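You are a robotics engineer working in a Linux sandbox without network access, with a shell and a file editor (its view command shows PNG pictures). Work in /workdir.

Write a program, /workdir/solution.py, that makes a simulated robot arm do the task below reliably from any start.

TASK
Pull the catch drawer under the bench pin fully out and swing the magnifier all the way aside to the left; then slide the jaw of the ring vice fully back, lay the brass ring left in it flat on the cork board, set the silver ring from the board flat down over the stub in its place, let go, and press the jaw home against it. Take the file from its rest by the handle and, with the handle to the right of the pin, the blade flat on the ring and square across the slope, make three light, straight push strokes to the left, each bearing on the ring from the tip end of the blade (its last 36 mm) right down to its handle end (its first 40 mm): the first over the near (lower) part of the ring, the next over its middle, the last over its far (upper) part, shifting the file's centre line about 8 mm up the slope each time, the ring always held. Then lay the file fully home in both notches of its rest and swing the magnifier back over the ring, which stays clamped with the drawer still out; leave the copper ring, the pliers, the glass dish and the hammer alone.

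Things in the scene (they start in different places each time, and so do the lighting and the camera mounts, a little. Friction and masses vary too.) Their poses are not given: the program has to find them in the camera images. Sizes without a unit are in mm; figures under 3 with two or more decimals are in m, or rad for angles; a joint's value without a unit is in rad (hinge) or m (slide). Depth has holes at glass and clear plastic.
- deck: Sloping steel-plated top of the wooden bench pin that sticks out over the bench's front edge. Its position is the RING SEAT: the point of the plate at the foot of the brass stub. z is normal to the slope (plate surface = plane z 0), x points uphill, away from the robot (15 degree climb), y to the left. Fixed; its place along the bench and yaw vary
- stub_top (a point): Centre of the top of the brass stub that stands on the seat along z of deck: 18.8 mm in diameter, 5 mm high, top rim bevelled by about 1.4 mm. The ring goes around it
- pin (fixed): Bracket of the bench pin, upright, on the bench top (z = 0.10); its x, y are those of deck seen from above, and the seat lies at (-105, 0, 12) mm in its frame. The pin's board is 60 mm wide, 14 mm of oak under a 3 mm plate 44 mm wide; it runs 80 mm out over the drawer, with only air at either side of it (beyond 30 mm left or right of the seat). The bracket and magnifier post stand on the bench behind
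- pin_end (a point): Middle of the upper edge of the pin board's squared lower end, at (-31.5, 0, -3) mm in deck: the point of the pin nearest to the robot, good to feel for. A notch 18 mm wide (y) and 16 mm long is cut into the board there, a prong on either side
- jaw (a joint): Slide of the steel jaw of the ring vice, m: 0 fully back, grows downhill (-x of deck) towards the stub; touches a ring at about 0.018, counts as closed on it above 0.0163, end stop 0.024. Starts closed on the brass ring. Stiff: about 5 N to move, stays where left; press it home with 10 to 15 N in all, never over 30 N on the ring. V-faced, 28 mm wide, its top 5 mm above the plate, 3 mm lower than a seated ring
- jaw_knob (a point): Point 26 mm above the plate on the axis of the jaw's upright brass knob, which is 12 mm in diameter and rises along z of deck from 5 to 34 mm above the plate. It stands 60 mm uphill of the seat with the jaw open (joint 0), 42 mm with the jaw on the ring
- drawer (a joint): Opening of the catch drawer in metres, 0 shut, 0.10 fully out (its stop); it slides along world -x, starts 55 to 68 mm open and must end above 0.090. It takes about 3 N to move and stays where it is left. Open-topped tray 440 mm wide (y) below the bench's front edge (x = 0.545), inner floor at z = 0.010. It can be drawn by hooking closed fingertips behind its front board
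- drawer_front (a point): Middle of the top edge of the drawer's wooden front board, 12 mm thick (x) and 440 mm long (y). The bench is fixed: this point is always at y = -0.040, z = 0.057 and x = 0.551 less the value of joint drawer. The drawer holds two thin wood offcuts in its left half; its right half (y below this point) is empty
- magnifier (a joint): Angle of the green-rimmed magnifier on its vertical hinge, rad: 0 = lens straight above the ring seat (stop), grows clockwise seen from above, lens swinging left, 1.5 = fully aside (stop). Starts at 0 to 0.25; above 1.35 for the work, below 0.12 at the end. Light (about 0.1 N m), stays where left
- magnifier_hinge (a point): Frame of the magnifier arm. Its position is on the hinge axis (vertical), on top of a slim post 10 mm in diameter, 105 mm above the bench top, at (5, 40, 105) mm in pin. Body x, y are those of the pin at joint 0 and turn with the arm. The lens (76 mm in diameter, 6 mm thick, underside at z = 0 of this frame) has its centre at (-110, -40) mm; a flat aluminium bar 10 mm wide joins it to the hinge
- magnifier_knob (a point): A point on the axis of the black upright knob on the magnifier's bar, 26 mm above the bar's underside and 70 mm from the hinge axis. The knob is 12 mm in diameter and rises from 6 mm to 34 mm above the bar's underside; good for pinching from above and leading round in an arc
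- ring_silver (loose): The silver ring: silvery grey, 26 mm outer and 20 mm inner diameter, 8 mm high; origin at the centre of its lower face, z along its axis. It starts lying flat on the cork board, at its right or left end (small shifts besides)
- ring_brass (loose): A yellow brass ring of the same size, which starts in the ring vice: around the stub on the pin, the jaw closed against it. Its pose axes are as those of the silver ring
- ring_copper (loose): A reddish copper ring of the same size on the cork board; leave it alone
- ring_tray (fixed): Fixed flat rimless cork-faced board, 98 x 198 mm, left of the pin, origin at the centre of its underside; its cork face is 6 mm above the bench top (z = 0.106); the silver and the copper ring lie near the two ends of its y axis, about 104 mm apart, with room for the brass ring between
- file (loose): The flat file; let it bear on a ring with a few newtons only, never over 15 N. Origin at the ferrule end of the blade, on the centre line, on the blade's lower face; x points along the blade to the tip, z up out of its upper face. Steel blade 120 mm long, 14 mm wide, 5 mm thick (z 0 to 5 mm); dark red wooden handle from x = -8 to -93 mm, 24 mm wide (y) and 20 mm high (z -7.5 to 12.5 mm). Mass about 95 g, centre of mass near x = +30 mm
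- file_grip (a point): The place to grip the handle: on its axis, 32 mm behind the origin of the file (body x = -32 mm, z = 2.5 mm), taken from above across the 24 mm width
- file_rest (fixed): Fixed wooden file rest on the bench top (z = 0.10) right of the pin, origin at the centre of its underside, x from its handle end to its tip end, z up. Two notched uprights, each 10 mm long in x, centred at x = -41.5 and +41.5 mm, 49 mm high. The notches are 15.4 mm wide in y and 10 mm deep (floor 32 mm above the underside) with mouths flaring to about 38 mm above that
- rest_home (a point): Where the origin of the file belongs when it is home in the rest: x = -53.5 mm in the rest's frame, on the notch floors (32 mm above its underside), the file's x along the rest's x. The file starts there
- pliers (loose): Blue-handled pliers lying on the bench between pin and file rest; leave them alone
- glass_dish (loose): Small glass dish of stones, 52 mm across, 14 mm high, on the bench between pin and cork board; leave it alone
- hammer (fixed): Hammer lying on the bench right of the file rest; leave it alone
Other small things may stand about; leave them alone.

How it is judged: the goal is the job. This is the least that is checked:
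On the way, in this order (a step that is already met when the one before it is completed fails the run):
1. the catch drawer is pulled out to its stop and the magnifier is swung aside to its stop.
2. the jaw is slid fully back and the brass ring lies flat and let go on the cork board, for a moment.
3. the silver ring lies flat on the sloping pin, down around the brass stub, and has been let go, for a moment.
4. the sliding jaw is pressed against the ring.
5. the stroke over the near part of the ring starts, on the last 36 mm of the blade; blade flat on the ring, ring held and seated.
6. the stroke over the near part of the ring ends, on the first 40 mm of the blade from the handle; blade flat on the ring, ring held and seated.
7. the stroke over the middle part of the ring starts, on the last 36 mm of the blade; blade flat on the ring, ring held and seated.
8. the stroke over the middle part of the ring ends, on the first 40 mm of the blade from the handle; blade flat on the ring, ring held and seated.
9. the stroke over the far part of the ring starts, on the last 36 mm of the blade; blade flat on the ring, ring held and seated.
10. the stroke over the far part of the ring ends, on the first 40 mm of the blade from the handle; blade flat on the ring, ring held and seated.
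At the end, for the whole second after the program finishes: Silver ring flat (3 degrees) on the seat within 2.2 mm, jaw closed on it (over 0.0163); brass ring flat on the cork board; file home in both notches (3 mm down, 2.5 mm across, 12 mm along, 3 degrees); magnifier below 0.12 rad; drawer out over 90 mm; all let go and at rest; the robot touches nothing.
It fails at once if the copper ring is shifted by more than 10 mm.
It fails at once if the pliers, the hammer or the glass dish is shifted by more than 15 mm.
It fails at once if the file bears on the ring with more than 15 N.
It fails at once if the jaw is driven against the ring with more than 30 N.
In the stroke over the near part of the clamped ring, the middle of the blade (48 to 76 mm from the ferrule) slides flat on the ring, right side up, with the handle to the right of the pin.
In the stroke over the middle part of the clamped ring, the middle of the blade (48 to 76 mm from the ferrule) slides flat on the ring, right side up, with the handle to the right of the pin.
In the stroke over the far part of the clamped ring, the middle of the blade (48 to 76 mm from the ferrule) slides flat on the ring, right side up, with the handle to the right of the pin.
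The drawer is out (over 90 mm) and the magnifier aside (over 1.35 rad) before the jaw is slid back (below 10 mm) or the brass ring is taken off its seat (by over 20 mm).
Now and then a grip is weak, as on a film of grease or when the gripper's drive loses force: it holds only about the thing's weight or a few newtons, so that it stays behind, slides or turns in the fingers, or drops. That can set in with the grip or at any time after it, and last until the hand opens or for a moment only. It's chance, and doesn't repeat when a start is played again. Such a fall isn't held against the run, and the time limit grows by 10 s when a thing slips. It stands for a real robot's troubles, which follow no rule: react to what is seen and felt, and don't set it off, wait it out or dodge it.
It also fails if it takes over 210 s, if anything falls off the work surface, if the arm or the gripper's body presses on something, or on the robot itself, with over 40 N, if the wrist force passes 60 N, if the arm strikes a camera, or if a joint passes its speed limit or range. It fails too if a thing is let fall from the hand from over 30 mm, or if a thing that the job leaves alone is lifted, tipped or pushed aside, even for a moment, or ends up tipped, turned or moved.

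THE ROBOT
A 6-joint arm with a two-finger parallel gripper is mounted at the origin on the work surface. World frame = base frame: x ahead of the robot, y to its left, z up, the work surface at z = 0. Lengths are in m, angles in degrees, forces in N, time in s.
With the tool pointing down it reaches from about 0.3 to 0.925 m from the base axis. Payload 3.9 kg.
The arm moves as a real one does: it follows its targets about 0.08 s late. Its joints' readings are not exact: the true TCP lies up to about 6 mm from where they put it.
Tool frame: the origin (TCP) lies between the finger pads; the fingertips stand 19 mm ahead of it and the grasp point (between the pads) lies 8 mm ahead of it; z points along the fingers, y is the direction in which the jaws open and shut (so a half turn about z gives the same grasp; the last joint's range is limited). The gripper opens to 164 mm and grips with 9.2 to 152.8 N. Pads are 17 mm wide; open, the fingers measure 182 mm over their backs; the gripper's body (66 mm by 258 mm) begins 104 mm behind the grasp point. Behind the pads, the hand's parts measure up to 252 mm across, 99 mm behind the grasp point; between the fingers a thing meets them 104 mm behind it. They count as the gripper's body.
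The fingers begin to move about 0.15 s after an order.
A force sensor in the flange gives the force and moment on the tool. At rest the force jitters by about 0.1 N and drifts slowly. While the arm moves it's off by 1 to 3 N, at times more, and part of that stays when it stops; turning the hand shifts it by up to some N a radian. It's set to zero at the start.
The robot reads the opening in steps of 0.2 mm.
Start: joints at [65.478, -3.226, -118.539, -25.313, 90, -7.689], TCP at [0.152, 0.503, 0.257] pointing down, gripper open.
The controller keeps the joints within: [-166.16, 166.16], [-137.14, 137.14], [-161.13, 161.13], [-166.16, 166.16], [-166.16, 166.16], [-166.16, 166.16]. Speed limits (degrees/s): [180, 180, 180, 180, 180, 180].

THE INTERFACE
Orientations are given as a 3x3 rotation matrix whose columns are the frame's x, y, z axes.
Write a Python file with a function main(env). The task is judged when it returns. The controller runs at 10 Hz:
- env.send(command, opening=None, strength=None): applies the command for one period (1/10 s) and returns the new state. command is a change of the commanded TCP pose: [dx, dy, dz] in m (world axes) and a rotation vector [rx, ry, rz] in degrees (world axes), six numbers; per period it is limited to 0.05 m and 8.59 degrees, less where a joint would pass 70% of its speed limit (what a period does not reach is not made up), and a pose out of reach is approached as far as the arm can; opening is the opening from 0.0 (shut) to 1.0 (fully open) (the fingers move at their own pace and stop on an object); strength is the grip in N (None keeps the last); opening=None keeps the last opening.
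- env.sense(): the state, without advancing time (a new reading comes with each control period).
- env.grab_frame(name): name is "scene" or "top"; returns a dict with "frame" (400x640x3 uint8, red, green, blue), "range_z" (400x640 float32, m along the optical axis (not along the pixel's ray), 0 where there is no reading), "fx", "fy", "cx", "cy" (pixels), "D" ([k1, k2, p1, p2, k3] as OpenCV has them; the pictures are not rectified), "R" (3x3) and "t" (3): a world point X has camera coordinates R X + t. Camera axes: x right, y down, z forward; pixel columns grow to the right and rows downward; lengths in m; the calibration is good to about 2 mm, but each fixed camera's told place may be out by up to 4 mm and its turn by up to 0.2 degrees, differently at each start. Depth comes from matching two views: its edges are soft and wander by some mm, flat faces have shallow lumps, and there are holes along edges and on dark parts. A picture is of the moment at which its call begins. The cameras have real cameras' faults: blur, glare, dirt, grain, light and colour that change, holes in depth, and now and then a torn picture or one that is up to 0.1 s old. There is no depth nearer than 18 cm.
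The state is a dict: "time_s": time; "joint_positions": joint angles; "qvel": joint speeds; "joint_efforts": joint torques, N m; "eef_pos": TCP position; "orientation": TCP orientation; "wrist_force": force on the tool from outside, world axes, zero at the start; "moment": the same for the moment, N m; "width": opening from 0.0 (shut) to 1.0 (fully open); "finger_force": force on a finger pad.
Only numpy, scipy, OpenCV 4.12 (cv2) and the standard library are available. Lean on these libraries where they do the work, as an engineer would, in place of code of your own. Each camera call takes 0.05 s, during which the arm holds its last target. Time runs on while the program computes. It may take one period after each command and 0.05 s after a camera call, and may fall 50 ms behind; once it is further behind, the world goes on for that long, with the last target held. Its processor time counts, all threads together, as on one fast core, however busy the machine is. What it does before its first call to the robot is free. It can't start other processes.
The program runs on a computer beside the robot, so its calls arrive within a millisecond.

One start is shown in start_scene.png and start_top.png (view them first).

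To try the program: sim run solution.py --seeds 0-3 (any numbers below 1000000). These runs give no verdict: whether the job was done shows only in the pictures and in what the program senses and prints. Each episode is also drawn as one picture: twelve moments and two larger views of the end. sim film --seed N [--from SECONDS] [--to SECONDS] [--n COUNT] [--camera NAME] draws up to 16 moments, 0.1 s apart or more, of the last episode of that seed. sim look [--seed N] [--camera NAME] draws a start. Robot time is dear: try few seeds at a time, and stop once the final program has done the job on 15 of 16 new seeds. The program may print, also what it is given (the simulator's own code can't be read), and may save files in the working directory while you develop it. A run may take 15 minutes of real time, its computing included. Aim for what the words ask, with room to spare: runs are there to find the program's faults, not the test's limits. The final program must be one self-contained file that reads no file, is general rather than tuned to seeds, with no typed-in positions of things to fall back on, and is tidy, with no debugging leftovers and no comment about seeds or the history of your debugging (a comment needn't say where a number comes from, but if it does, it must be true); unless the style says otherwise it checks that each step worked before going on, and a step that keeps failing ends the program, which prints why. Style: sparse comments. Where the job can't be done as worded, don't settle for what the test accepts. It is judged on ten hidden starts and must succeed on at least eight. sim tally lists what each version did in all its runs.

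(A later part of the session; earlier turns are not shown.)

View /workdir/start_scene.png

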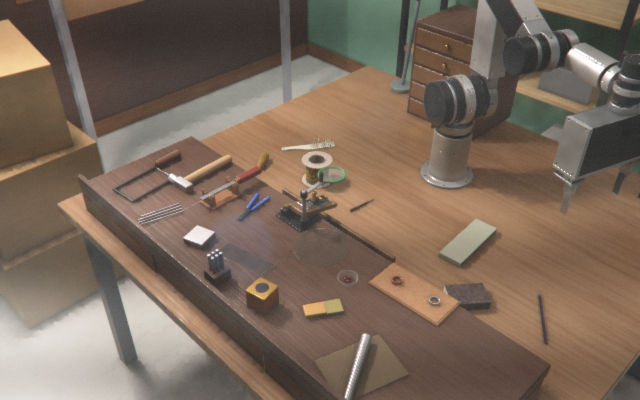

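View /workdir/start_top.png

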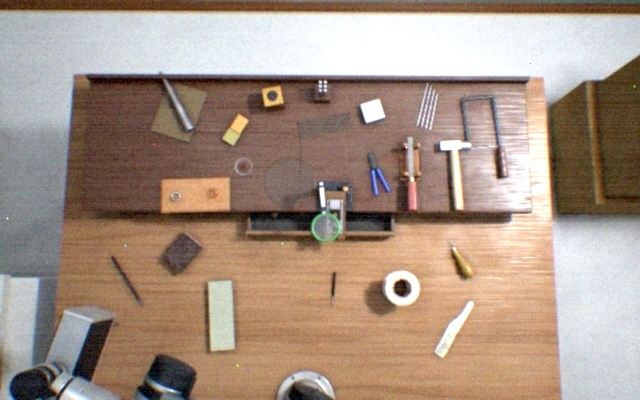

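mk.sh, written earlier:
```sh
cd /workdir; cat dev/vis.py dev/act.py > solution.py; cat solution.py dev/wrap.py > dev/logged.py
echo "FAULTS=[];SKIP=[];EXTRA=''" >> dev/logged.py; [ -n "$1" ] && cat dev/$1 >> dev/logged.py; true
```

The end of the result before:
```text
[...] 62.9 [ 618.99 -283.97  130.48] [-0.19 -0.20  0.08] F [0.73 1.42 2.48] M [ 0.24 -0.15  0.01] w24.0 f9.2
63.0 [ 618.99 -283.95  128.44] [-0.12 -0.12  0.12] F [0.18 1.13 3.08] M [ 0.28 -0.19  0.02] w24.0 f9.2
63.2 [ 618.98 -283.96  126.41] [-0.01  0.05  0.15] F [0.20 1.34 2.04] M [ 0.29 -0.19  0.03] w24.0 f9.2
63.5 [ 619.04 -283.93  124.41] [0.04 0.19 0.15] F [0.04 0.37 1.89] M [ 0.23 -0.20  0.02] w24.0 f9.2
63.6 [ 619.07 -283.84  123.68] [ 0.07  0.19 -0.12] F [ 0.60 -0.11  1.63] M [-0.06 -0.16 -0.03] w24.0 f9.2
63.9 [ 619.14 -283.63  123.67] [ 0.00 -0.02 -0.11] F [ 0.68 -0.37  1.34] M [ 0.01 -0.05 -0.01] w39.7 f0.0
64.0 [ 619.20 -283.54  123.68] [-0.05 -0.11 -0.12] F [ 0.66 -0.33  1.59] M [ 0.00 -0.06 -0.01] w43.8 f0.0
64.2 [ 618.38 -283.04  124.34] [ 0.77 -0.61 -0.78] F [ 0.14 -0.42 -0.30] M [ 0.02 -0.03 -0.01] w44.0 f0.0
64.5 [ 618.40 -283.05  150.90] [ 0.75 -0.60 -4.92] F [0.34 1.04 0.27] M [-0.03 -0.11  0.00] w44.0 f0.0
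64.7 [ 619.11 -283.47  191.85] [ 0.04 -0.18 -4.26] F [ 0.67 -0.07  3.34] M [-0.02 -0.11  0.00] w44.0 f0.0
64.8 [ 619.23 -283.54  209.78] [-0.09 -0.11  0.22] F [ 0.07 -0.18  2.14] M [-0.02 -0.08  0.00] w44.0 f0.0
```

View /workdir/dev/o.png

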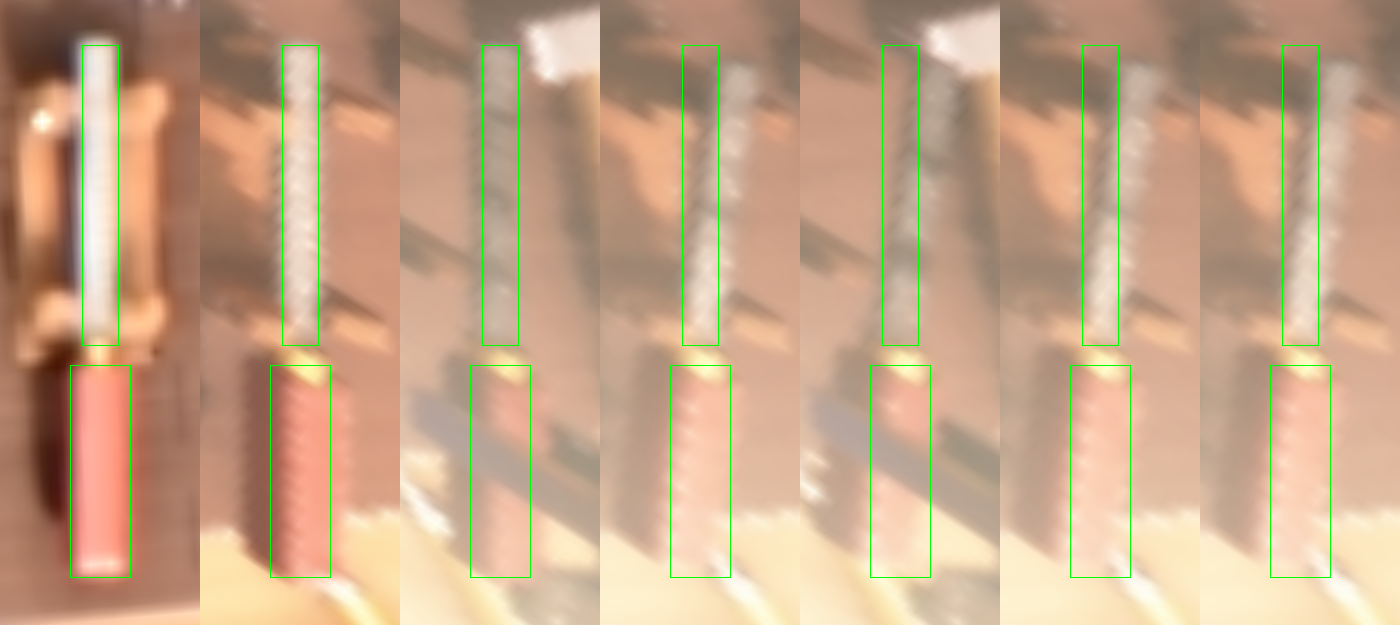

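```bash
cd /workdir; cat dev/mk.sh; cat dev/wrap.py; cat dev/s8.py; cat -n dev/act.py
```

```text
cd /workdir; cat dev/vis.py dev/act.py > solution.py; cat solution.py dev/wrap.py > dev/logged.py
echo "FAULTS=[];SKIP=[];EXTRA=''" >> dev/logged.py; [ -n "$1" ] && cat dev/$1 >> dev/logged.py; true


import pickle, time
np.set_printoptions(precision=4,suppress=True,linewidth=200)
class Log:
    def __init__(s,env): s.env=env;s.log=[];s.pics=[];s.job=None;s.faults=list(FAULTS);s.on=None;s.open=1.0
    def sense(s): return s.env.sense()
    def send(s,c,o,f):
        J=s.job
        if o is not None:
            if s.on and o>s.open+1e-6: s.on=None
            s.open=o
        if not s.on and s.faults and J.arm.held and eval(s.faults[0][0],globals(),dict(J=J,A=J.arm,tag=s.tag,d=J.in_deck(J.arm.tip))):
            s.on=list(s.faults.pop(0)[1:]);s.k=0;print('INJECT',s.log[-1]['time_s'],s.on)
        if s.on:
            s.k+=1;o=(min(s.on[0],[23.6,23.9,24.0,99][min(s.k-1,3)]) if s.on[0]<25 and s.on[1]>9 else s.on[0])/164;s.on[1]-=1
            if s.on[1]<0: s.on=None;o=s.open
        r=s.env.send(c,o,f);s.log.append(dict(r,p=J.arm.goal,zero=J.arm.zero,R=J.arm.R,tag=s.tag));return r
    def grab_frame(s,n):
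        f=s.env.grab_frame(n);s.pics.append((s.log[-1]['time_s'] if s.log else 0,n,dict(f,range_z=f['range_z'].astype('f2'))));return f
def main(env):
    L=Log(env);L.tag='';J=L.job=Job(L);note=J.note
    def n2(t): L.tag=t.split()[0];note(t)
    J.note=n2
    for k in SKIP:
        def skip():pass
        setattr(J,k,skip)
    exec(EXTRA,globals(),dict(J=J))
    try: J.run()
    except Failure as why: print('stopped:',why)
    finally:
        name='dev/log_%d.pkl'%(int(time.time()*1000)%10**8);print(name)
        pickle.dump((L.log,L.pics[:20]+L.pics[20:][-25:],{k:v for k,v in J.__dict__.items() if isinstance(v,(np.ndarray,float))}),open(name,'wb'))
SKIP=['move_brass','move_silver','magnifier_back']
EXTRA='''
def file_ring(J=J):
    for afar in (False,True):
        J.take_file();J.drape_into_rest(afar);print((J.arm.tip-J.rest[0])*1e3);J.let_go_of_file();print(J.file_in_rest,J.file_offset)
J.file_ring=file_ring
J.close_vice=lambda J=J:J.over_deck(0,0.036)
'''
     1	
     2	
     3	# ---------------------------------------------------------------- arm
     4	
     5	TIP, FULL_OPENING, SENSOR_LEVER, FINGER_THICKNESS = 0.019, 0.164, 0.28, 0.009
     6	LIGHT_GRIP = 9.2
     7	CLEAR_Z = 0.265
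     8	
     9	
    10	def down(yaw):
    11	    return rot(Z, yaw) @ np.diag([1.0, -1.0, -1.0])
    12	
    13	
    14	class Arm:
    15	    """Positions are those of the point between the fingertips."""
    16	
    17	    def __init__(self, env):
    18	        self.env = env
    19	        self.state = env.sense()
    20	        self.R = self.state["orientation"]
    21	        self.goal = self.tip
    22	        self.zero = np.array([self.state["wrist_force"], self.state["moment"]])
    23	        self.held = None
    24	        self.slipped = self.stop_on_slip = False
    25	
    26	    @property
    27	    def tip(self):
    28	        return self.state["eef_pos"] + TIP * self.state["orientation"][:, 2]
    29	
    30	    @property
    31	    def width(self):
    32	        return self.state["width"] * FULL_OPENING
    33	
    34	    @property
    35	    def moment(self):
    36	        return self.state["moment"] - self.zero[1]
    37	
    38	    @property
    39	    def force(self):
    40	        """Force at the fingertips; its sideways part comes from the moment, which is steadier."""
    41	        axis = self.R[:, 2]
    42	        return np.cross(self.moment, axis) / SENSOR_LEVER + axis * (axis @ (self.state["wrist_force"] - self.zero[0]))
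    43	
    44	    def tare(self, periods=3):
    45	        readings = []
    46	        for _ in range(periods):
    47	            self.step()
    48	            readings.append((self.state["wrist_force"], self.state["moment"]))
    49	        self.zero = np.mean(readings[-2:], 0)
    50	
    51	    def step(self, goal=None, R=None, width=None, strength=None):
    52	        goal = self.goal if goal is None else np.array(goal, float)
    53	        R = self.R if R is None else R
    54	        shift = goal - self.goal - TIP * (R[:, 2] - self.R[:, 2])
    55	        turn = Rotation.from_matrix(R @ self.R.T).as_rotvec(degrees=True)
    56	        self.state = self.env.send(np.r_[shift, turn], None if width is None else width / FULL_OPENING, strength)
    57	        self.goal, self.R = goal, R
    58	        if self.held:
    59	            size, grip = self.held
    60	            if self.width < size - 5 * MM:
    61	                self.held = None
    62	                raise Slip("it fell from the fingers")
    63	            self.slipped |= self.state["finger_force"] < 0.7 * grip
    64	            if self.slipped and self.stop_on_slip:
    65	                self.stop_on_slip = False
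    66	                raise Slip("the grip weakened")
    67	
    68	    def wait(self, periods):
    69	        for _ in range(periods):
    70	            self.step()
    71	
    72	    def move(self, goal, R=None, width=None, speed=0.4, accel=1.5):
    73	        start, R0, goal = self.goal, self.R, np.array(goal, float)
    74	        turn = Rotation.from_matrix((R0 if R is None else R) @ R0.T).as_rotvec(degrees=True)
    75	        distance, angle = np.linalg.norm(goal - start), np.linalg.norm(turn)
    76	        sweep = np.degrees(np.arctan2(goal[1], goal[0]) - np.arctan2(start[1], start[0]))
    77	        seconds = max(1.5 * distance / speed, np.sqrt(6 * distance / accel), np.sqrt(angle / 60),
    78	                      1.5 * angle / 80, 1.5 * abs(turn[2] - sweep) / 100, 0.1)
    79	        for t in np.linspace(0, 1, int(np.ceil(seconds * 10)) + 1)[1:]:
    80	            t = t * t * (3 - 2 * t)
    81	            self.step(start + t * (goal - start), rot(turn, t) @ R0, width)
    82	
    83	    def travel(self, goal, R, width=None, clear=CLEAR_Z, **pace):
    84	        """Go up, across above everything on the bench, and down to the goal."""
    85	        if self.goal[2] < clear:
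    86	            self.move([*self.goal[:2], clear], **pace)
    87	        self.move([goal[0], goal[1], max(goal[2], clear)], R, width, **pace)
    88	        if goal[2] < clear:
    89	            self.move(goal, **pace)
    90	
    91	    def advance(self, direction, distance, speed, limit):
    92	        """Move until something resists with `limit` newtons; says whether it did."""
    93	        periods = max(1, int(np.ceil(distance / speed * 10)))
    94	        for _ in range(periods):
    95	            self.step(self.goal + direction * distance / periods)
    96	            if -self.force @ direction > limit:
    97	                return True
    98	        return False
    99	
   100	    def enter(self, distance, speed, where):
   101	        self.tare(2)
   102	        if self.advance(self.R[:, 2], distance, speed, 5):
   103	            self.step(self.tip - 2 * MM * self.R[:, 2])
   104	            raise Failure(f"no room for the fingers {where}")
   105	
   106	    def feel(self, direction, distance, speed, what, limit=2.5):
   107	        """Advance to a contact, ease off and return where it was."""
   108	        self.tare()
   109	        if not self.advance(direction, distance, speed, limit):
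   110	            raise Failure(f"did not feel {what}")
   111	        contact = self.tip
   112	        self.step(contact - 0.2 * MM * direction)
   113	        return contact
   114	
   115	    def lower(self, distance, speed, limit=4.0):
   116	        """Lower a held thing along the tool, giving way sideways, until it is borne."""
   117	        axis, start, borne = self.R[:, 2], self.goal, 0
   118	        for _ in range(int(distance / speed * 10) + 15):
   119	            left = distance - (self.goal - start) @ axis
   120	            bearing = -self.force @ axis
   121	            sideways = self.force + bearing * axis
   122	            size = max(np.linalg.norm(sideways), 1e-6)
   123	            give = sideways / size * np.clip(0.12 * (size - 0.4), 0, 0.5) * MM
   124	            borne = borne + 1 if bearing > limit else 0
   125	            if left < 1e-5 or borne > 3:
   126	                break
   127	            self.step(self.goal + give + (0 if borne else min(left, speed / 10)) * axis)
   128	        self.step()
   129	
   130	    def fingers(self, width, strength=None):
   131	        self.held = None
   132	        self.step(width=width, strength=strength)
   133	        self.wait(2)
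   134	        for _ in range(20):
   135	            before = self.width
   136	            self.step()
   137	            if abs(self.width - before) < 0.3 * MM:
   138	                return
   139	
   140	    def grip(self, size, strength, stop_on_slip=False):
   141	        self.fingers(size - 10 * MM, strength)
   142	        if abs(self.width - size) > 3 * MM:
   143	            raise Slip(f"closed on {self.width / MM:.1f} mm instead of {size / MM:.0f} mm")
   144	        self.held, self.slipped, self.stop_on_slip = (size, strength), False, stop_on_slip
   145	
   146	    def ease_grip(self):
   147	        """Go down to a light grip slowly, so that the held thing does not sag."""
   148	        size, strength = self.held
   149	        self.held, self.stop_on_slip = (size, LIGHT_GRIP), False
   150	        if strength > LIGHT_GRIP:
   151	            for newtons in np.geomspace(strength, LIGHT_GRIP, 10):
   152	                self.step(strength=newtons)
   153	
   154	    def centre_on(self, size):
   155	        """Close lightly on a fixed thing, shifting sideways until both fingers bear on it."""
   156	        side = self.R[:, 1]
   157	        self.tare(2)
   158	        self.fingers(size - 10 * MM, LIGHT_GRIP)
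   159	        for _ in range(4):
   160	            gap = (self.width - size) / 2
   161	            if gap < 0.2 * MM or abs(self.force @ side) < 1:
   162	                break
   163	            self.move(self.tip + np.sign(self.force @ side) * gap * side, speed=0.04)
   164	            self.wait(2)
   165	        if abs(self.width - size) > 2.5 * MM:
   166	            raise Failure(f"closed on {self.width / MM:.1f} mm instead of {size / MM:.0f} mm")
   167	        centre = self.tip
   168	        self.step(self.goal + side * ((centre - self.goal) @ side))
   169	        return centre
   170	
   171	
   172	# ---------------------------------------------------------------- the job
   173	
   174	RING_TIPS, RING_GRIP = 1.5, 30  # fingertips above the ring's foot, mm; grip, N
   175	RING_X = -0.6                   # the jaw pushes the ring this far off the stub's axis
   176	KNOB_REACH = 13.7               # middle of the closed fingers to the axis of the knob they push
   177	FILE_GRIP_X, FILE_TIPS, FILE_GRIP = -32, -8, 110
   178	STROKE_FROM, STROKE_TO, FILE_BALANCE, FILING_FORCE = 103, 24, 30, 4.0
   179	GENTLY = dict(speed=0.22, accel=0.7)
   180	
   181	
   182	class Job:
   183	    def __init__(self, env):
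   184	        self.env, self.arm = env, Arm(env)
   185	        self.parking = self.arm.goal, self.arm.R
   186	        self.shifts = np.zeros((2, 3))
   187	        self.first_bearing = self.knob_closed = self.rest = None
   188	        self.brass_on_seat = self.silver_on_cork = self.file_in_rest = True
   189	        self.rest_centred = self.lift_doubted = False
   190	        self.strokes_left = [-8, 0, 8]
   191	
   192	    def note(self, text):
   193	        print(f"{self.arm.state['time_s']:5.1f} s  {text}")
   194	
   195	    def look(self):
   196	        return View(self.env, "top", self.shifts[0]), self.glance()
   197	
   198	    def glance(self):
   199	        return View(self.env, "scene", self.shifts[1])
   200	
   201	    def park(self):
   202	        self.arm.travel(*self.parking, speed=0.5)
   203	        self.arm.wait(2)
   204	
   205	    @property
   206	    def axes(self):
   207	        return rot(Z, self.yaw) @ rot(Y, -SLOPE)
   208	
   209	    def deck(self, x, y, z):
   210	        return self.seat + self.axes @ np.array([x, y, z]) * MM
   211	
   212	    def in_deck(self, point):
   213	        return self.axes.T @ (point - self.seat) / MM
   214	
   215	    @property
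   216	    def hinge(self):
   217	        return self.seat + rot(Z, self.yaw) @ HINGE_FROM_SEAT
   218	
   219	    def over_deck(self, x, width):
   220	        """Bring the hand, square to the slope, above the pin and clear of the jaw's knob."""
   221	        arm, R = self.arm, self.axes @ down(0)
   222	        if np.linalg.norm(arm.goal - self.seat) > 0.12:
   223	            arm.travel(self.deck(-25, 0, 70), R, width)
   224	        elif self.in_deck(arm.goal)[2] < 43:
   225	            arm.move(self.deck(*self.in_deck(arm.goal)[:2], 44))
   226	        arm.move(self.deck(x, 0, 44), R, width)
   227	        if abs(arm.width - width) > 2 * MM:
   228	            arm.fingers(width)
   229	
   230	    # ------------------------------------------------------------ drawer and magnifier
   231	
   232	    def open_drawer(self):
   233	        arm = self.arm
   234	        stop = DRAWER_OUT_INNER_X + FINGER_THICKNESS + MM
   235	        arm.travel([BENCH_EDGE - 0.022, DRAWER_Y - 0.15, BENCH_Z + 0.02], down(90), 0)
   236	        arm.enter(0.078, 0.07, "in the drawer")
   237	        arm.tare(2)
   238	        stopped = arm.advance(-X, arm.goal[0] - stop - 0.008, 0.045, 9) or arm.advance(-X, 0.018, 0.007, 8)
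   239	        short = arm.tip[0] - stop
   240	        arm.move(arm.goal + 0.01 * X)
   241	        if not stopped or abs(short) > 0.008:
   242	            raise Failure("the drawer did not come out to its stop")
   243	
   244	    def swing_magnifier(self, hinge, bearing, sense, least, most):
   245	        """Push the bar round with closed fingers to its stop, which is `least` to `most` degrees away."""
   246	        arm = self.arm
   247	
   248	        def beside(turned):
   249	            angle = bearing + sense * turned
   250	            point = hinge * FLAT - 0.045 * heading(angle) + sense * 0.014 * heading(angle + 90)
   251	            return point + (LENS_Z - 0.012) * Z, down(angle)
   252	
   253	        turned = -22.0
   254	        point, R = beside(turned)
   255	        arm.travel(point + 0.055 * Z, R, 0)
   256	        arm.enter(0.055, 0.05, "beside the magnifier's bar")
   257	        arm.tare(2)
   258	        while turned < most and np.linalg.norm(arm.force[:2]) < 6:
   259	            turned += np.clip((least - turned) / 2, 0.8, 4.5)
   260	            arm.step(*beside(turned))
   261	        arm.step(*beside(turned - 3))
   262	        arm.move(*beside(turned - 8))
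   263	        if turned >= most:
   264	            raise Failure("did not feel the magnifier's stop")
   265	        return turned
   266	
   267	    def magnifier_aside(self):
   268	        start = find_magnifier(self.reference[0])
   269	        left = start[2] - (LENS_BEARING - MAGNIFIER_SWING)
   270	        self.swing_magnifier(start, start[2], -1, left - 25, left + 32)
   271	        self.park()
< truncated lines 315-528 >
...	        if np.linalg.norm(arm.goal - self.on_cork(self.silver, 0)) > 0.13:
   486	            arm.travel(self.on_cork(self.silver, 40), down(-45), 46 * MM)
   487	        arm.move(self.on_cork(self.silver, 16), down(-45), 46 * MM)
   488	        arm.enter(0.008, 0.03, "round the silver ring")
   489	        self.cork = arm.feel(-Z, 0.014, 0.004, "the cork")[2]
   490	        # Two pinches at right angles centre the ring in the hand.
   491	        arm.move(self.on_cork(self.silver, RING_TIPS))
   492	        arm.fingers(RING - 10 * MM, LIGHT_GRIP)
   493	        arm.fingers(46 * MM)
   494	        arm.move(self.on_cork(self.silver, 26))
   495	        arm.move(arm.goal, down(45))
   496	        arm.move(self.on_cork(self.silver, 6))
   497	        arm.move(self.on_cork(self.silver, RING_TIPS), speed=0.02)
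   498	        arm.wait(1)
   499	        self.silver_on_cork = False
   500	        self.lift_ring()
   501	
   502	        first, second = self.ring_route()
   503	        route = [(second, down(0)), (first, down(0)), (self.deck(0, 0, 16), self.axes @ down(0))]
   504	        for leg, (point, R) in enumerate(route):
   505	            arm.move(point, R, **GENTLY)
   506	            if arm.slipped:
   507	                for point, R in route[:leg][::-1]:
   508	                    arm.move(point, R, **GENTLY)
   509	                self.silver = self.lay_on_cork(self.silver)
   510	                self.silver_on_cork = True
   511	                raise Slip("the grip weakened, so the ring went back on the cork")
   512	        arm.move(self.deck(0, 0, 9))
   513	        arm.tare()
   514	        arm.lower((9 - RING_TIPS) * MM, 0.004)
   515	        arm.fingers(36 * MM)
   516	        if not self.settle_on_stub():
   517	            raise Slip("the silver ring is not on the seat")
   518	
   519	    # ------------------------------------------------------------ the file
   520	
   521	    def file_seen_at(self, lift, along, reach=0.008):
   522	        """How far along from home the scene camera sees the file, level and in line with its rest."""
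   523	        axes = rot(Z, self.home[2])
   524	        guess = self.home_seen + along * axes[:, 0]
   525	        pose, clarity = refine_file(self.glance(), guess, FILE_Z + lift, (reach, 0.006 + reach / 5, 4))
   526	        along, across, _ = ((pose - self.home_seen) * FLAT) @ axes
   527	        in_line = abs(across) < (0.006 if lift else 0.0028) and abs(pose[2] - self.home_seen[2]) < 3.5
   528	        return along if in_line and clarity > 1.4 else None
   529	
   530	    def centre_in_notches(self):
   531	        """Feel the notch walls, sideways and in yaw, and keep the middle as the way home."""
   532	        arm, (point, R) = self.arm, self.rest
   533	        along, side = heading(self.home[2]), heading(self.home[2] + 90)
   534	        to_notches, start = (53.5 - FILE_GRIP_X) * MM * along, arm.goal
   535	
   536	        def pose(shift, turn):
   537	            return start + shift * side + to_notches - rot(Z, turn) @ to_notches, rot(Z, turn) @ R
   538	
   539	        def middle(place, load, limit, increment):
   540	            value, walls = 0, []
   541	            for sense in (1, -1):
   542	                for _ in range(25):
   543	                    value += sense * increment
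   544	                    arm.step(*place(value))
   545	                    if -sense * load() > limit:
   546	                        break
   547	                walls.append(value)
   548	            arm.move(*place(np.mean(walls)))
   549	            print(walls)
   550	            return np.mean(walls)
   551	
   552	        shift = middle(lambda s: pose(s, 0), lambda: arm.force @ side, 2.0, 0.25 * MM)
   553	        turn = middle(lambda t: pose(shift, t), lambda: (arm.moment - np.cross(to_notches, arm.force))[2], 0.1, 0.2)
   554	        centre, R = pose(shift, turn)
   555	        self.rest = point + side * ((centre - point) @ side), R
   556	
   557	    def set_file_down(self, limit):
   558	        """Lower the blade into the notches, trying to either side if it catches on their mouths."""
   559	        arm, point, side = self.arm, self.rest[0], heading(self.home[2] + 90)
   560	        arm.lower(arm.goal[2] - point[2], 0.01, limit)
   561	        towards = np.sign(arm.force @ side)
   562	        for shift in (towards, -towards):
   563	            if not 0.002 < arm.tip[2] - point[2] < 0.012:
   564	                break
   565	            arm.move(point + shift * MM * side + 0.013 * Z, speed=0.02)
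   566	            arm.lower(0.013, 0.01, limit)
   567	        return arm.tip[2] - point[2] <= 0.002
   568	
   569	    def take_file(self):
   570	        arm, along = self.arm, heading(self.home[2])
   571	        point, R = self.rest or (self.home * FLAT + FILE_GRIP_X * MM * along
   572	                                 + (FILE_Z + self.z_error + FILE_TIPS * MM) * Z, down(self.home[2]))
   573	        point = point + self.file_offset * along
   574	        if np.linalg.norm(arm.goal - self.seat) < 0.12:
   575	            arm.move(self.deck(20, -60, 70))
   576	        if arm.goal[1] < self.seat[1]:
   577	            arm.move(point + 0.06 * Z, R, 46 * MM)
   578	        else:
   579	            arm.travel(point + 0.06 * Z, R, 46 * MM)
   580	        arm.move(point + 0.028 * Z)
   581	        arm.enter(0.028, 0.04, "round the file's handle")
   582	        arm.centre_on(HANDLE)
   583	        self.rest = self.rest or (arm.goal, R)
   584	        self.file_in_rest = False
   585	        arm.grip(HANDLE, FILE_GRIP, stop_on_slip=True)
   586	        arm.move(arm.goal + 0.003 * Z, speed=0.015)
   587	        if not self.rest_centred:
   588	            self.centre_in_notches()
   589	            # A handle gripped askew squares up between the pads once they ease.
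   590	            arm.ease_grip()
   591	            arm.grip(HANDLE, FILE_GRIP, stop_on_slip=True)
   592	            self.centre_in_notches()
   593	            self.rest_centred = True
   594	        arm.move(arm.goal + 0.032 * Z, speed=0.05)
   595	        arm.wait(1)
   596	        if not self.lift_doubted and self.file_seen_at(0.035, self.file_offset) is None:
   597	            self.lift_doubted = True
   598	            raise Slip("cannot see the blade level with the handle")
   599	
   600	    def filing_point(self, line_x, blade_x, lift):
   601	        """Where the fingertips put the blade's point `blade_x` over the ring, `line_x` up the slope."""
   602	        return self.deck(RING_X + line_x, FILE_GRIP_X - blade_x, 8 + FILE_TIPS + lift)
   603	
   604	    def stroke(self, line_x):
   605	        arm, up = self.arm, self.axes[:, 2]
   606	        arm.move(self.filing_point(line_x, STROKE_FROM, 3), speed=0.15)
   607	        arm.tare(4)
   608	        if not arm.advance(-up, 0.008, 0.003, 2):
   609	            raise Slip("the blade is not level in the fingers")
   610	        first = lift = self.in_deck(arm.goal)[2] - 8 - FILE_TIPS
   611	        forces = []
   612	        for blade_x in np.r_[[STROKE_FROM] * 4, np.linspace(STROKE_FROM, STROKE_TO, 45), [STROKE_TO] * 2]:
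   613	            forces.append(arm.force @ up)
   614	            if forces[-1] > 9 or len(forces) > 4 and max(forces[-4:]) < 1.5 or not -2 < lift - first < 3:
   615	                raise Slip("the file turned in the fingers")
   616	            lift += np.clip(0.03 * (forces[-1] - FILING_FORCE), -0.15, 0.4)
   617	            arm.step(self.filing_point(line_x, blade_x, lift))
   618	        self.note(f"stroke {line_x:+d} mm up the slope, {min(forces[4:]):.1f} to {max(forces):.1f} N")
   619	        self.strokes_left.remove(line_x)
   620	        arm.move(self.filing_point(line_x, STROKE_TO, 4))
   621	
   622	    def regrip_on_ring(self):
   623	        """Balance the file flat on the ring, open the fingers a little and take hold again."""
   624	        arm = self.arm
   625	        x, y, _ = self.in_deck(arm.goal)
   626	        arm.ease_grip()
   627	        arm.move(self.filing_point(x - RING_X, FILE_GRIP_X - y, 0), speed=0.02)
   628	        arm.move(self.filing_point(x - RING_X, FILE_BALANCE, 0), speed=0.04)
   629	        arm.fingers(HANDLE + 6 * MM)
   630	        arm.grip(HANDLE, LIGHT_GRIP)
   631	        arm.grip(HANDLE, FILE_GRIP, stop_on_slip=True)
   632	        arm.move(self.filing_point(x - RING_X, FILE_BALANCE, 4))
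   633	
   634	    def make_strokes(self):
   635	        arm = self.arm
   636	        arm.move(self.filing_point(self.strokes_left[0], STROKE_FROM, 45), self.axes @ down(90), **GENTLY)
   637	        arm.tare()
   638	        if arm.advance(-self.axes[:, 2], 0.042, 0.03, 3.5):
   639	            raise Slip("the blade hangs low in the fingers")
   640	        for tries_left in (2, 1, 0):
   641	            try:
   642	                if tries_left < 2:
   643	                    self.regrip_on_ring()
   644	                while self.strokes_left:
   645	                    self.stroke(self.strokes_left[0])
   646	                break
   647	            except Slip as why:
   648	                if not arm.held or not tries_left:
   649	                    raise
   650	                self.note(f"{why}, taking hold again on the ring")
   651	        arm.move(self.filing_point(0, STROKE_FROM - 20, 45), speed=0.15)
   652	
   653	    def drape_into_rest(self, from_afar=False):
   654	        """Lay a file that may hang tip down in the fingers into its rest, far notch first."""
   655	        arm, (point, R), along = self.arm, self.rest, heading(self.home[2])
   656	        arm.stop_on_slip = False
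   657	
   658	        def arc(angle):
   659	            return point + 0.127 * (1 - np.cos(np.radians(angle))) * along + 0.14 * np.sin(np.radians(angle)) * Z
   660	
   661	        if from_afar or np.linalg.norm((arm.goal - point) * FLAT) > 0.04:
   662	            arm.travel(arc(100) + 0.03 * Z, R, clear=0.32, speed=0.15, accel=0.4)
   663	            arm.move(arc(100), speed=0.05)
   664	            arm.ease_grip()
   665	            arm.tare()
   666	            for angle in range(98, 8, -2):
   667	                arm.step(arc(angle))
   668	                if np.linalg.norm(arm.force) > 12:
   669	                    raise Failure("the file jammed on its rest")
   670	        arm.move(point * FLAT + arm.goal[2] * Z, R, speed=0.05)
   671	        arm.ease_grip()
   672	        arm.tare()
   673	        arm.lower(arm.goal[2] - point[2] - 0.012, 0.015, 6)
   674	        self.set_file_down(3.4)
   675	
   676	    def fetch_stray_file(self):
   677	        arm = self.arm
   678	        self.park()
   679	        top, _ = self.look()
   680	        pose, height, pitch = find_stray_file(top, self.reference[0], self.seat[1])
   681	        self.note(f"dropped file seen at {np.round([*pose[:2], height], 3)}")
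   682	        if abs(pose[2]) > 135 or abs(pitch) > 35:
   683	            raise Failure("the dropped file lies where the hand cannot take it")
   684	        R = rot(Z, pose[2]) @ rot(Y, pitch) @ down(0)
   685	        tips = pose * FLAT + FILE_GRIP_X * MM * heading(pose[2]) + (height + self.z_error) * Z + 0.005 * R[:, 2]
   686	        free_yaw(top, tips, [pose[2]], 44 * MM, 0.025)
   687	        arm.travel(tips - 0.03 * R[:, 2], R, 44 * MM)
   688	        arm.tare()
   689	        if arm.advance(R[:, 2], 0.03, 0.015, 4):
   690	            arm.move(arm.tip - 2 * MM * R[:, 2])
   691	        arm.fingers(0, LIGHT_GRIP)
   692	        arm.grip(np.clip(arm.width, HANDLE, HANDLE + 7 * MM), FILE_GRIP)
   693	        under_pin = pose[1] + 0.12 * heading(pose[2])[1] - (self.seat[1] - 0.05)
   694	        if height < BENCH_Z - 0.03 and under_pin > 0:
   695	            arm.move([*arm.goal[:2], 0.062], **GENTLY)
   696	            arm.move(arm.goal - under_pin * Y, **GENTLY)
   697	        arm.move([*arm.goal[:2], 0.19], **GENTLY)
   698	        self.drape_into_rest(from_afar=True)
   699	
   700	    def let_go_of_file(self):
   701	        """Open the hand, rise, and see whether and where the file lies in its rest."""
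   702	        self.arm.fingers(44 * MM)
   703	        self.arm.move([*self.arm.goal[:2], max(self.arm.goal[2], 0.21)])
   704	        self.arm.wait(1)
   705	        offset = self.file_seen_at(0, 0, 0.03)
   706	        self.file_in_rest = offset is not None
   707	        self.file_offset = offset or 0.0
   708	
   709	    def file_ring(self):
   710	        arm = self.arm
   711	        if not self.file_in_rest:
   712	            if arm.held:
   713	                self.drape_into_rest()
   714	            self.let_go_of_file()
   715	        if not self.file_in_rest:
   716	            self.fetch_stray_file()
   717	            self.let_go_of_file()
   718	        if self.file_in_rest and (self.strokes_left or abs(self.file_offset) > 0.006):
   719	            self.take_file()
   720	            if self.strokes_left:
   721	                self.make_strokes()
   722	            point, R = self.rest
   723	            arm.move(point + 0.035 * Z, R, **GENTLY)
   724	            arm.move(point + 0.018 * Z)
   725	            arm.tare()
   726	            if not self.set_file_down(3):
   727	                raise Slip("the file stopped short of the notch floors")
   728	            self.let_go_of_file()
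   729	        if not self.file_in_rest or abs(self.file_offset) > 0.006:
   730	            raise Slip("the file is not home in its rest")
   731	        self.note(f"file home, {self.file_offset / MM:+.1f} mm along its rest")
   732	
   733	    # ------------------------------------------------------------ sequence
   734	
   735	    def attempt(self, step, tries=4):
   736	        name = step.__name__.replace("_", " ")
   737	        self.note(name)
   738	        for tries_left in reversed(range(tries)):
   739	            try:
   740	                return step()
   741	            except Failure as why:
   742	                if not tries_left:
   743	                    raise Failure(f"{name} keeps failing: {why}") from None
   744	                self.note(f"{why}; trying again")
   745	                if not self.arm.held:
   746	                    self.arm.fingers(self.arm.width + 10 * MM)
   747	                    self.arm.move(self.arm.goal - 0.035 * self.arm.R[:, 2], speed=0.1)
   748	                if step in (self.magnifier_aside, self.survey):
   749	                    self.park()
   750	                    self.reference = self.look()
   751	
   752	    def run(self):
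   753	        self.reference = self.look()
   754	        for step in (self.open_drawer, self.magnifier_aside, self.open_vice, self.survey, self.move_brass,
   755	                     self.move_silver, self.close_vice, self.file_ring, self.magnifier_back):
   756	            self.attempt(step)
   757	        self.note("done")
   758	
   759	
   760	def main(env):
   761	    try:
   762	        Job(env).run()
   763	    except Failure as why:
   764	        print("stopped:", why)
```

```bash
cd /workdir; sed -n 271,486p dev/act.py; cat dev/s7.py; cat dev/pl.py; sim tally | tail -20
```

```text
        self.park()
        self.reference = self.look()
        aside = find_magnifier(self.reference[0])
        if self.first_bearing is None:
            self.first_bearing = start[2]
        if self.first_bearing - aside[2] < 66:
            raise Failure("the magnifier did not swing aside")
        self.yaw = aside[2] + MAGNIFIER_SWING - LENS_BEARING
        self.seat = (start + aside) / 2 * FLAT + SEAT_Z * Z - rot(Z, self.yaw) @ HINGE_FROM_SEAT
        self.lens_guess = aside - LENS_ARM * heading(aside[2])

    def magnifier_back(self):
        turned = self.swing_magnifier(self.hinge, self.yaw + LENS_BEARING - MAGNIFIER_SWING, 1, 79, 98)
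        if abs(turned - MAGNIFIER_SWING) > 5:
            raise Failure("the magnifier did not swing back to its stop")
        self.arm.move([*self.arm.goal[:2], CLEAR_Z + 0.02])

    # ------------------------------------------------------------ the vice

    def pinch_pin(self, x, z, width):
        arm = self.arm
        self.over_deck(x, width)
        arm.move(self.deck(x, 0, 12))
        arm.enter((12 - z) * MM, 0.03, "beside the pin")
        centre = arm.centre_on(60 * MM)
        arm.fingers(70 * MM)
        return centre

    def jaw_back(self):
        """Push the knob uphill to its stop; returns where the fingertips stopped."""
        arm, uphill = self.arm, self.axes[:, 0]
        self.over_deck(10, 0)
        arm.move(self.deck(10, 0, 22))
        touched = arm.feel(uphill, 0.055, 0.015, "the jaw's knob", 2)
        if self.knob_closed is None:
            self.knob_closed = touched
        free = max(0.015 - (touched - self.knob_closed) @ uphill, 0)
        stopped = arm.advance(uphill, free, 0.012, 12) or arm.advance(uphill, 0.008, 0.004, 11)
        stop = arm.tip
        arm.move(arm.goal - 0.004 * uphill)
        if not stopped or (stop - self.knob_closed) @ uphill < 0.0145:
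            raise Failure("the jaw did not slide fully back")
        return stop

    def open_vice(self):
        """Slide the jaw back, finding the seat by touch on the way."""
        near = self.pinch_pin(-8, -14, 0.11)
        self.seat = self.deck(0, self.in_deck(near)[1], 0)
        stop = self.jaw_back()

        def place_seat():
            along = (self.in_deck(stop)[0] + KNOB_REACH - 60) * MM / np.cos(np.radians(SLOPE))
            self.seat = self.deck(0, self.in_deck(near)[1], 0) + along * heading(self.yaw)

        place_seat()
        far = self.pinch_pin(42, -11, 0.08)
        self.yaw = np.degrees(np.arctan2(far[1] - near[1], far[0] - near[0]))
        place_seat()
        self.over_deck(RING_X, 36 * MM)
        self.arm.move(self.deck(RING_X, 0, 7))
        plate = self.arm.feel(-self.axes[:, 2], 0.015, 0.004, "the plate")
        self.seat = self.deck(0, 0, self.in_deck(plate)[2])
        self.z_error = self.seat[2] - SEAT_Z
        self.cork = CORK_Z + self.z_error

    def close_vice(self):
        arm, downhill = self.arm, -self.axes[:, 0]
        self.over_deck(64 + KNOB_REACH, 0)
        arm.move(self.deck(64 + KNOB_REACH, 0, 22))
        arm.tare(2)
        pressed = arm.advance(downhill, 0.021, 0.018, 11) or arm.advance(downhill, 0.007, 0.002, 10)
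        arm.wait(3)
        knob, force = self.in_deck(arm.tip)[0] - KNOB_REACH, -arm.force @ downhill
        arm.move(arm.goal - 0.004 * downhill)
        arm.move(arm.goal + 0.025 * self.axes[:, 2])
        if not pressed or not 38.5 < knob < 43:
            raise Failure("the jaw did not close on the ring")
        self.note(f"jaw pressed home with {force:.1f} N after {60 - knob:.1f} mm")

    def survey(self):
        """Tie the cameras to the arm through the lens, then place the other things."""
        lens = self.hinge - LENS_ARM * heading(self.yaw + LENS_BEARING - MAGNIFIER_SWING)
        top, scene = self.reference
        self.shifts[:] = 0
        (in_top, top_green), (in_scene, scene_green) = (find_lens(view, self.lens_guess) for view in (top, scene))
        if scene_green < 8:
            raise Failure("cannot see the magnifier's rim")
        self.shifts[:] = (np.array([in_top if top_green > 8 else self.lens_guess, in_scene]) - lens) * FLAT

        self.silver, self.copper = find_rings(top, scene, find_board(top, scene, self.seat[1]))
        self.brass = (self.silver + self.copper) / 2

        rough = find_file_in_rest(top, self.seat[1])
        self.home_seen = refine_file(scene, rough, FILE_Z)[0]
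        self.home = 0.4 * refine_file(top, rough, FILE_Z)[0] + 0.6 * self.home_seen
        self.file_offset = 0.0

    # ------------------------------------------------------------ rings

    def on_cork(self, spot, height):
        return spot * FLAT + (self.cork + height * MM) * Z

    def ring_route(self):
        """Way from the pin to the cork board, round the front of the magnifier and the drawer."""
        front = DRAWER_OUT_INNER_X - 0.045
        return [[front, self.seat[1], 0.15], [front, self.brass[1], 0.15]]

    def lift_ring(self):
        """Grip the ring between the fingers and raise it; a weak grip is set down and taken again."""
        arm = self.arm
        start, up = arm.goal, -arm.R[:, 2]
        for _ in range(3):
            arm.grip(RING, RING_GRIP)
            while (arm.goal - start) @ up < 0.012 and not arm.slipped:
                arm.step(arm.goal + 1.5 * MM * up)
            if not arm.slipped:
                return
            self.note("weak grip on the ring, taking it again")
            arm.tare()
            arm.lower((arm.goal - start) @ up, 0.008)
            arm.fingers(38 * MM)
            arm.move(start)
        raise Failure("cannot get a firm grip on the ring")

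    def lay_on_cork(self, spot):
        arm = self.arm
        arm.move(self.on_cork(spot, 22), down(-45), **GENTLY)
        arm.move(self.on_cork(spot, 8 if arm.slipped else 5), **GENTLY)
        arm.tare()
        if arm.advance(-Z, arm.goal[2] - self.cork + (0 if arm.slipped else 0.003), 0.005, 2.5):
            arm.step(arm.tip)
        arm.fingers(44 * MM)
        arm.move(self.on_cork(spot, 75))
        arm.wait(1)
        seen = find_on_cork(self.glance(), spot)
        if seen is None:
            raise Slip("the ring is not lying where it was put")
        return seen

    def ring_height(self):
        """Press lightly on whatever is round the stub and return the height of its top."""
        arm, up = self.arm, self.axes[:, 2]
        self.over_deck(0, 14 * MM)
        arm.move(self.deck(0, 0, 16))
        arm.tare()
        if not arm.advance(-up, 0.006, 0.01, 3):
            arm.advance(-up, 0.004, 0.004, 3)
        height = self.in_deck(arm.tip)[2]
        arm.move(self.deck(0, 0, 18))
        return height

    def settle_on_stub(self):
        """Say whether a ring lies flat round the stub, first centring one that is perched on it."""
        arm = self.arm
        for _ in range(3):
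            height = self.ring_height()
            self.note(f"fingers stop {height:.1f} mm above the seat")
            if height < 8.8:
                return height > 6.9
            for yaw, width in ((0, 46), (90, 42)):
                arm.move(self.deck(0, 0, 40), self.axes @ down(yaw), width * MM)
                arm.move(self.deck(0, 0, 18))
                arm.enter(0.012, 0.015, "round the ring")
                arm.fingers(RING - 10 * MM, LIGHT_GRIP)
                arm.fingers(36 * MM)
                arm.move(self.deck(0, 0, 40))
        raise Failure("the ring will not go down over the stub")

    def fetch_stray_ring(self, spot, others):
        """Find a dropped ring and lay it on the cork board; returns where it then lies."""
        arm = self.arm
        self.park()
        views = self.look()
        seen = find_on_cork(views[1], spot)
        if seen is not None:
            return seen
        foot = find_stray_ring(views, self.reference, others + [self.deck(x, 0, 0) for x in range(-10, 80, 10)])
        self.note(f"dropped ring seen at {np.round(foot, 3)}")
        yaw = free_yaw(views[0], foot, (-45, 45, 0, 90, -22, 22, -68, 68), 46 * MM, 0.012)
        arm.travel(foot + 0.03 * Z, down(yaw), 46 * MM)
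        arm.enter(0.018, 0.03, "round the dropped ring")
        floor = arm.feel(-Z, 0.022, 0.005, "the ground under the ring")
        arm.move(floor + RING_TIPS * MM * Z)
        self.lift_ring()
        arm.travel(self.on_cork(spot, 40), down(-45), **GENTLY)
        return self.lay_on_cork(spot)

    def fell_on_seat(self):
        return np.linalg.norm(self.arm.goal - self.seat) < 0.06 and self.settle_on_stub()

    def move_brass(self):
        arm = self.arm
        if not self.brass_on_seat and not self.fell_on_seat():
            self.brass = self.fetch_stray_ring(self.brass, [self.silver, self.copper])
            return
        if self.in_deck(arm.goal)[2] > 9:
            self.over_deck(RING_X, 38 * MM)
            arm.move(self.deck(RING_X, 0, 10))
        arm.move(self.deck(RING_X, 0, RING_TIPS), speed=0.02)
        arm.wait(2)
        self.brass_on_seat = False
        self.lift_ring()
        first, second = self.ring_route()
        arm.move(first, down(0), **GENTLY)
        arm.move(second, down(-45), **GENTLY)
        self.brass = self.lay_on_cork(self.brass)

    def move_silver(self):
        arm = self.arm
        if not self.silver_on_cork:
            if self.fell_on_seat():
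                return
            self.silver = self.fetch_stray_ring(self.silver, [self.brass, self.copper])
        self.silver_on_cork = True
        if np.linalg.norm(arm.goal - self.on_cork(self.silver, 0)) > 0.13:
            arm.travel(self.on_cork(self.silver, 40), down(-45), 46 * MM)
SKIP=['move_brass','move_silver','magnifier_back']
EXTRA='''
def file_ring(J=J):
    arm=J.arm
    J.take_file();p,R=J.rest;side=heading(J.home[2]+90);arm.stop_on_slip=False
    arm.tare()
    def walls(tag):
        o=[]
        for s in (1,-1):
            arm.move(p+.003*Z,speed=.02);arm.wait(2);arm.advance(s*side,.004,.0015,1.0);o+=[(arm.tip-p)@side*1e3,arm.moment[2]/(arm.force@side)]
        arm.move(p+.003*Z);print(tag,np.array(o),(o[0]+o[2])/2)
    arm.move(p+.003*Z,speed=.02);print(arm.force)
    walls('110');arm.ease_grip();walls('9')
    arm.grip(HANDLE,30);walls('30');arm.grip(HANDLE,110);walls('110')
    arm.move(p);J.let_go_of_file();print(J.file_in_rest)
J.file_ring=file_ring
J.close_vice=lambda J=J:J.over_deck(0,0.036)
'''
import pickle,numpy as np,sys
from vis import *
np.set_printoptions(precision=2,suppress=True,linewidth=200,floatmode='fixed')
log,pics,J=pickle.load(open(sys.argv[1].split('/')[-1],'rb'))
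A=rot(Z,J['yaw'])@rot(Y,-15);o=J['seat']
if 'w' in sys.argv: A=np.eye(3);o=0*o;sys.argv.remove('w')
for r in sys.argv[2:]:
    a,b,*e=map(float,r.split(':'));e=int(e[0]) if e else 1
    for s in [s for s in log if a<=s['time_s']<=b][::e]:
        tip=s['eef_pos']+.019*s['orientation'][:,2]
        print('%.1f'%s['time_s'],(tip-o)@A*1e3,(s['p']-tip)@A*1e3,'F',(s['wrist_force']-s['zero'][0])@A,'M',(s['moment']-s['zero'][1])@A,'w%.1f f%.1f'%(s['width']*164,s['finger_force']))
    print()
versions 1-9: 31 runs
version 10, dev/logged.py: 1 runs, on seeds 13; peak wrist force 23 N, highest fall 0 mm, largest shift of a thing to be left alone 0 mm
version 11, dev/logged.py: 1 runs, on seeds 14; peak wrist force 16 N, highest fall 7 mm, largest shift of a thing to be left alone 0 mm
version 12, dev/logged.py: 1 runs, on seeds 15; peak wrist force 17 N, highest fall 16 mm, largest shift of a thing to be left alone 0 mm
version 13, dev/logged.py: 1 runs, on seeds 16; peak wrist force 21 N, highest fall 3 mm, largest shift of a thing to be left alone 0 mm
version 14, solution.py: 6 runs, on seeds 100-105; peak wrist force 23 N, highest fall 0 mm, largest shift of a thing to be left alone 0 mm
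version 15, dev/logged.py: 1 runs, on seeds 105; peak wrist force 19 N, highest fall 0 mm, largest shift of a thing to be left alone 0 mm
version 16, solution.py: 8 runs, on seeds 200-207; peak wrist force 23 N, highest fall 0 mm, largest shift of a thing to be left alone 0 mm
version 17, dev/logged.py: 1 runs, on seeds 203; peak wrist force 19 N, highest fall 0 mm, largest shift of a thing to be left alone 0 mm
version 18, dev/logged.py: 1 runs, on seeds 203; peak wrist force 19 N, highest fall 0 mm, largest shift of a thing to be left alone 0 mm
version 19, dev/logged.py: 1 runs, on seeds 203; peak wrist force 19 N, highest fall 0 mm, largest shift of a thing to be left alone 0 mm
version 20, dev/logged.py: 1 runs, on seeds 203; peak wrist force 19 N, highest fall 0 mm, largest shift of a thing to be left alone 0 mm
version 21, dev/logged.py: 2 runs, on seeds 11,203; peak wrist force 23 N, highest fall 20 mm, largest shift of a thing to be left alone 0 mm
The program as it stands hasn't run.
```

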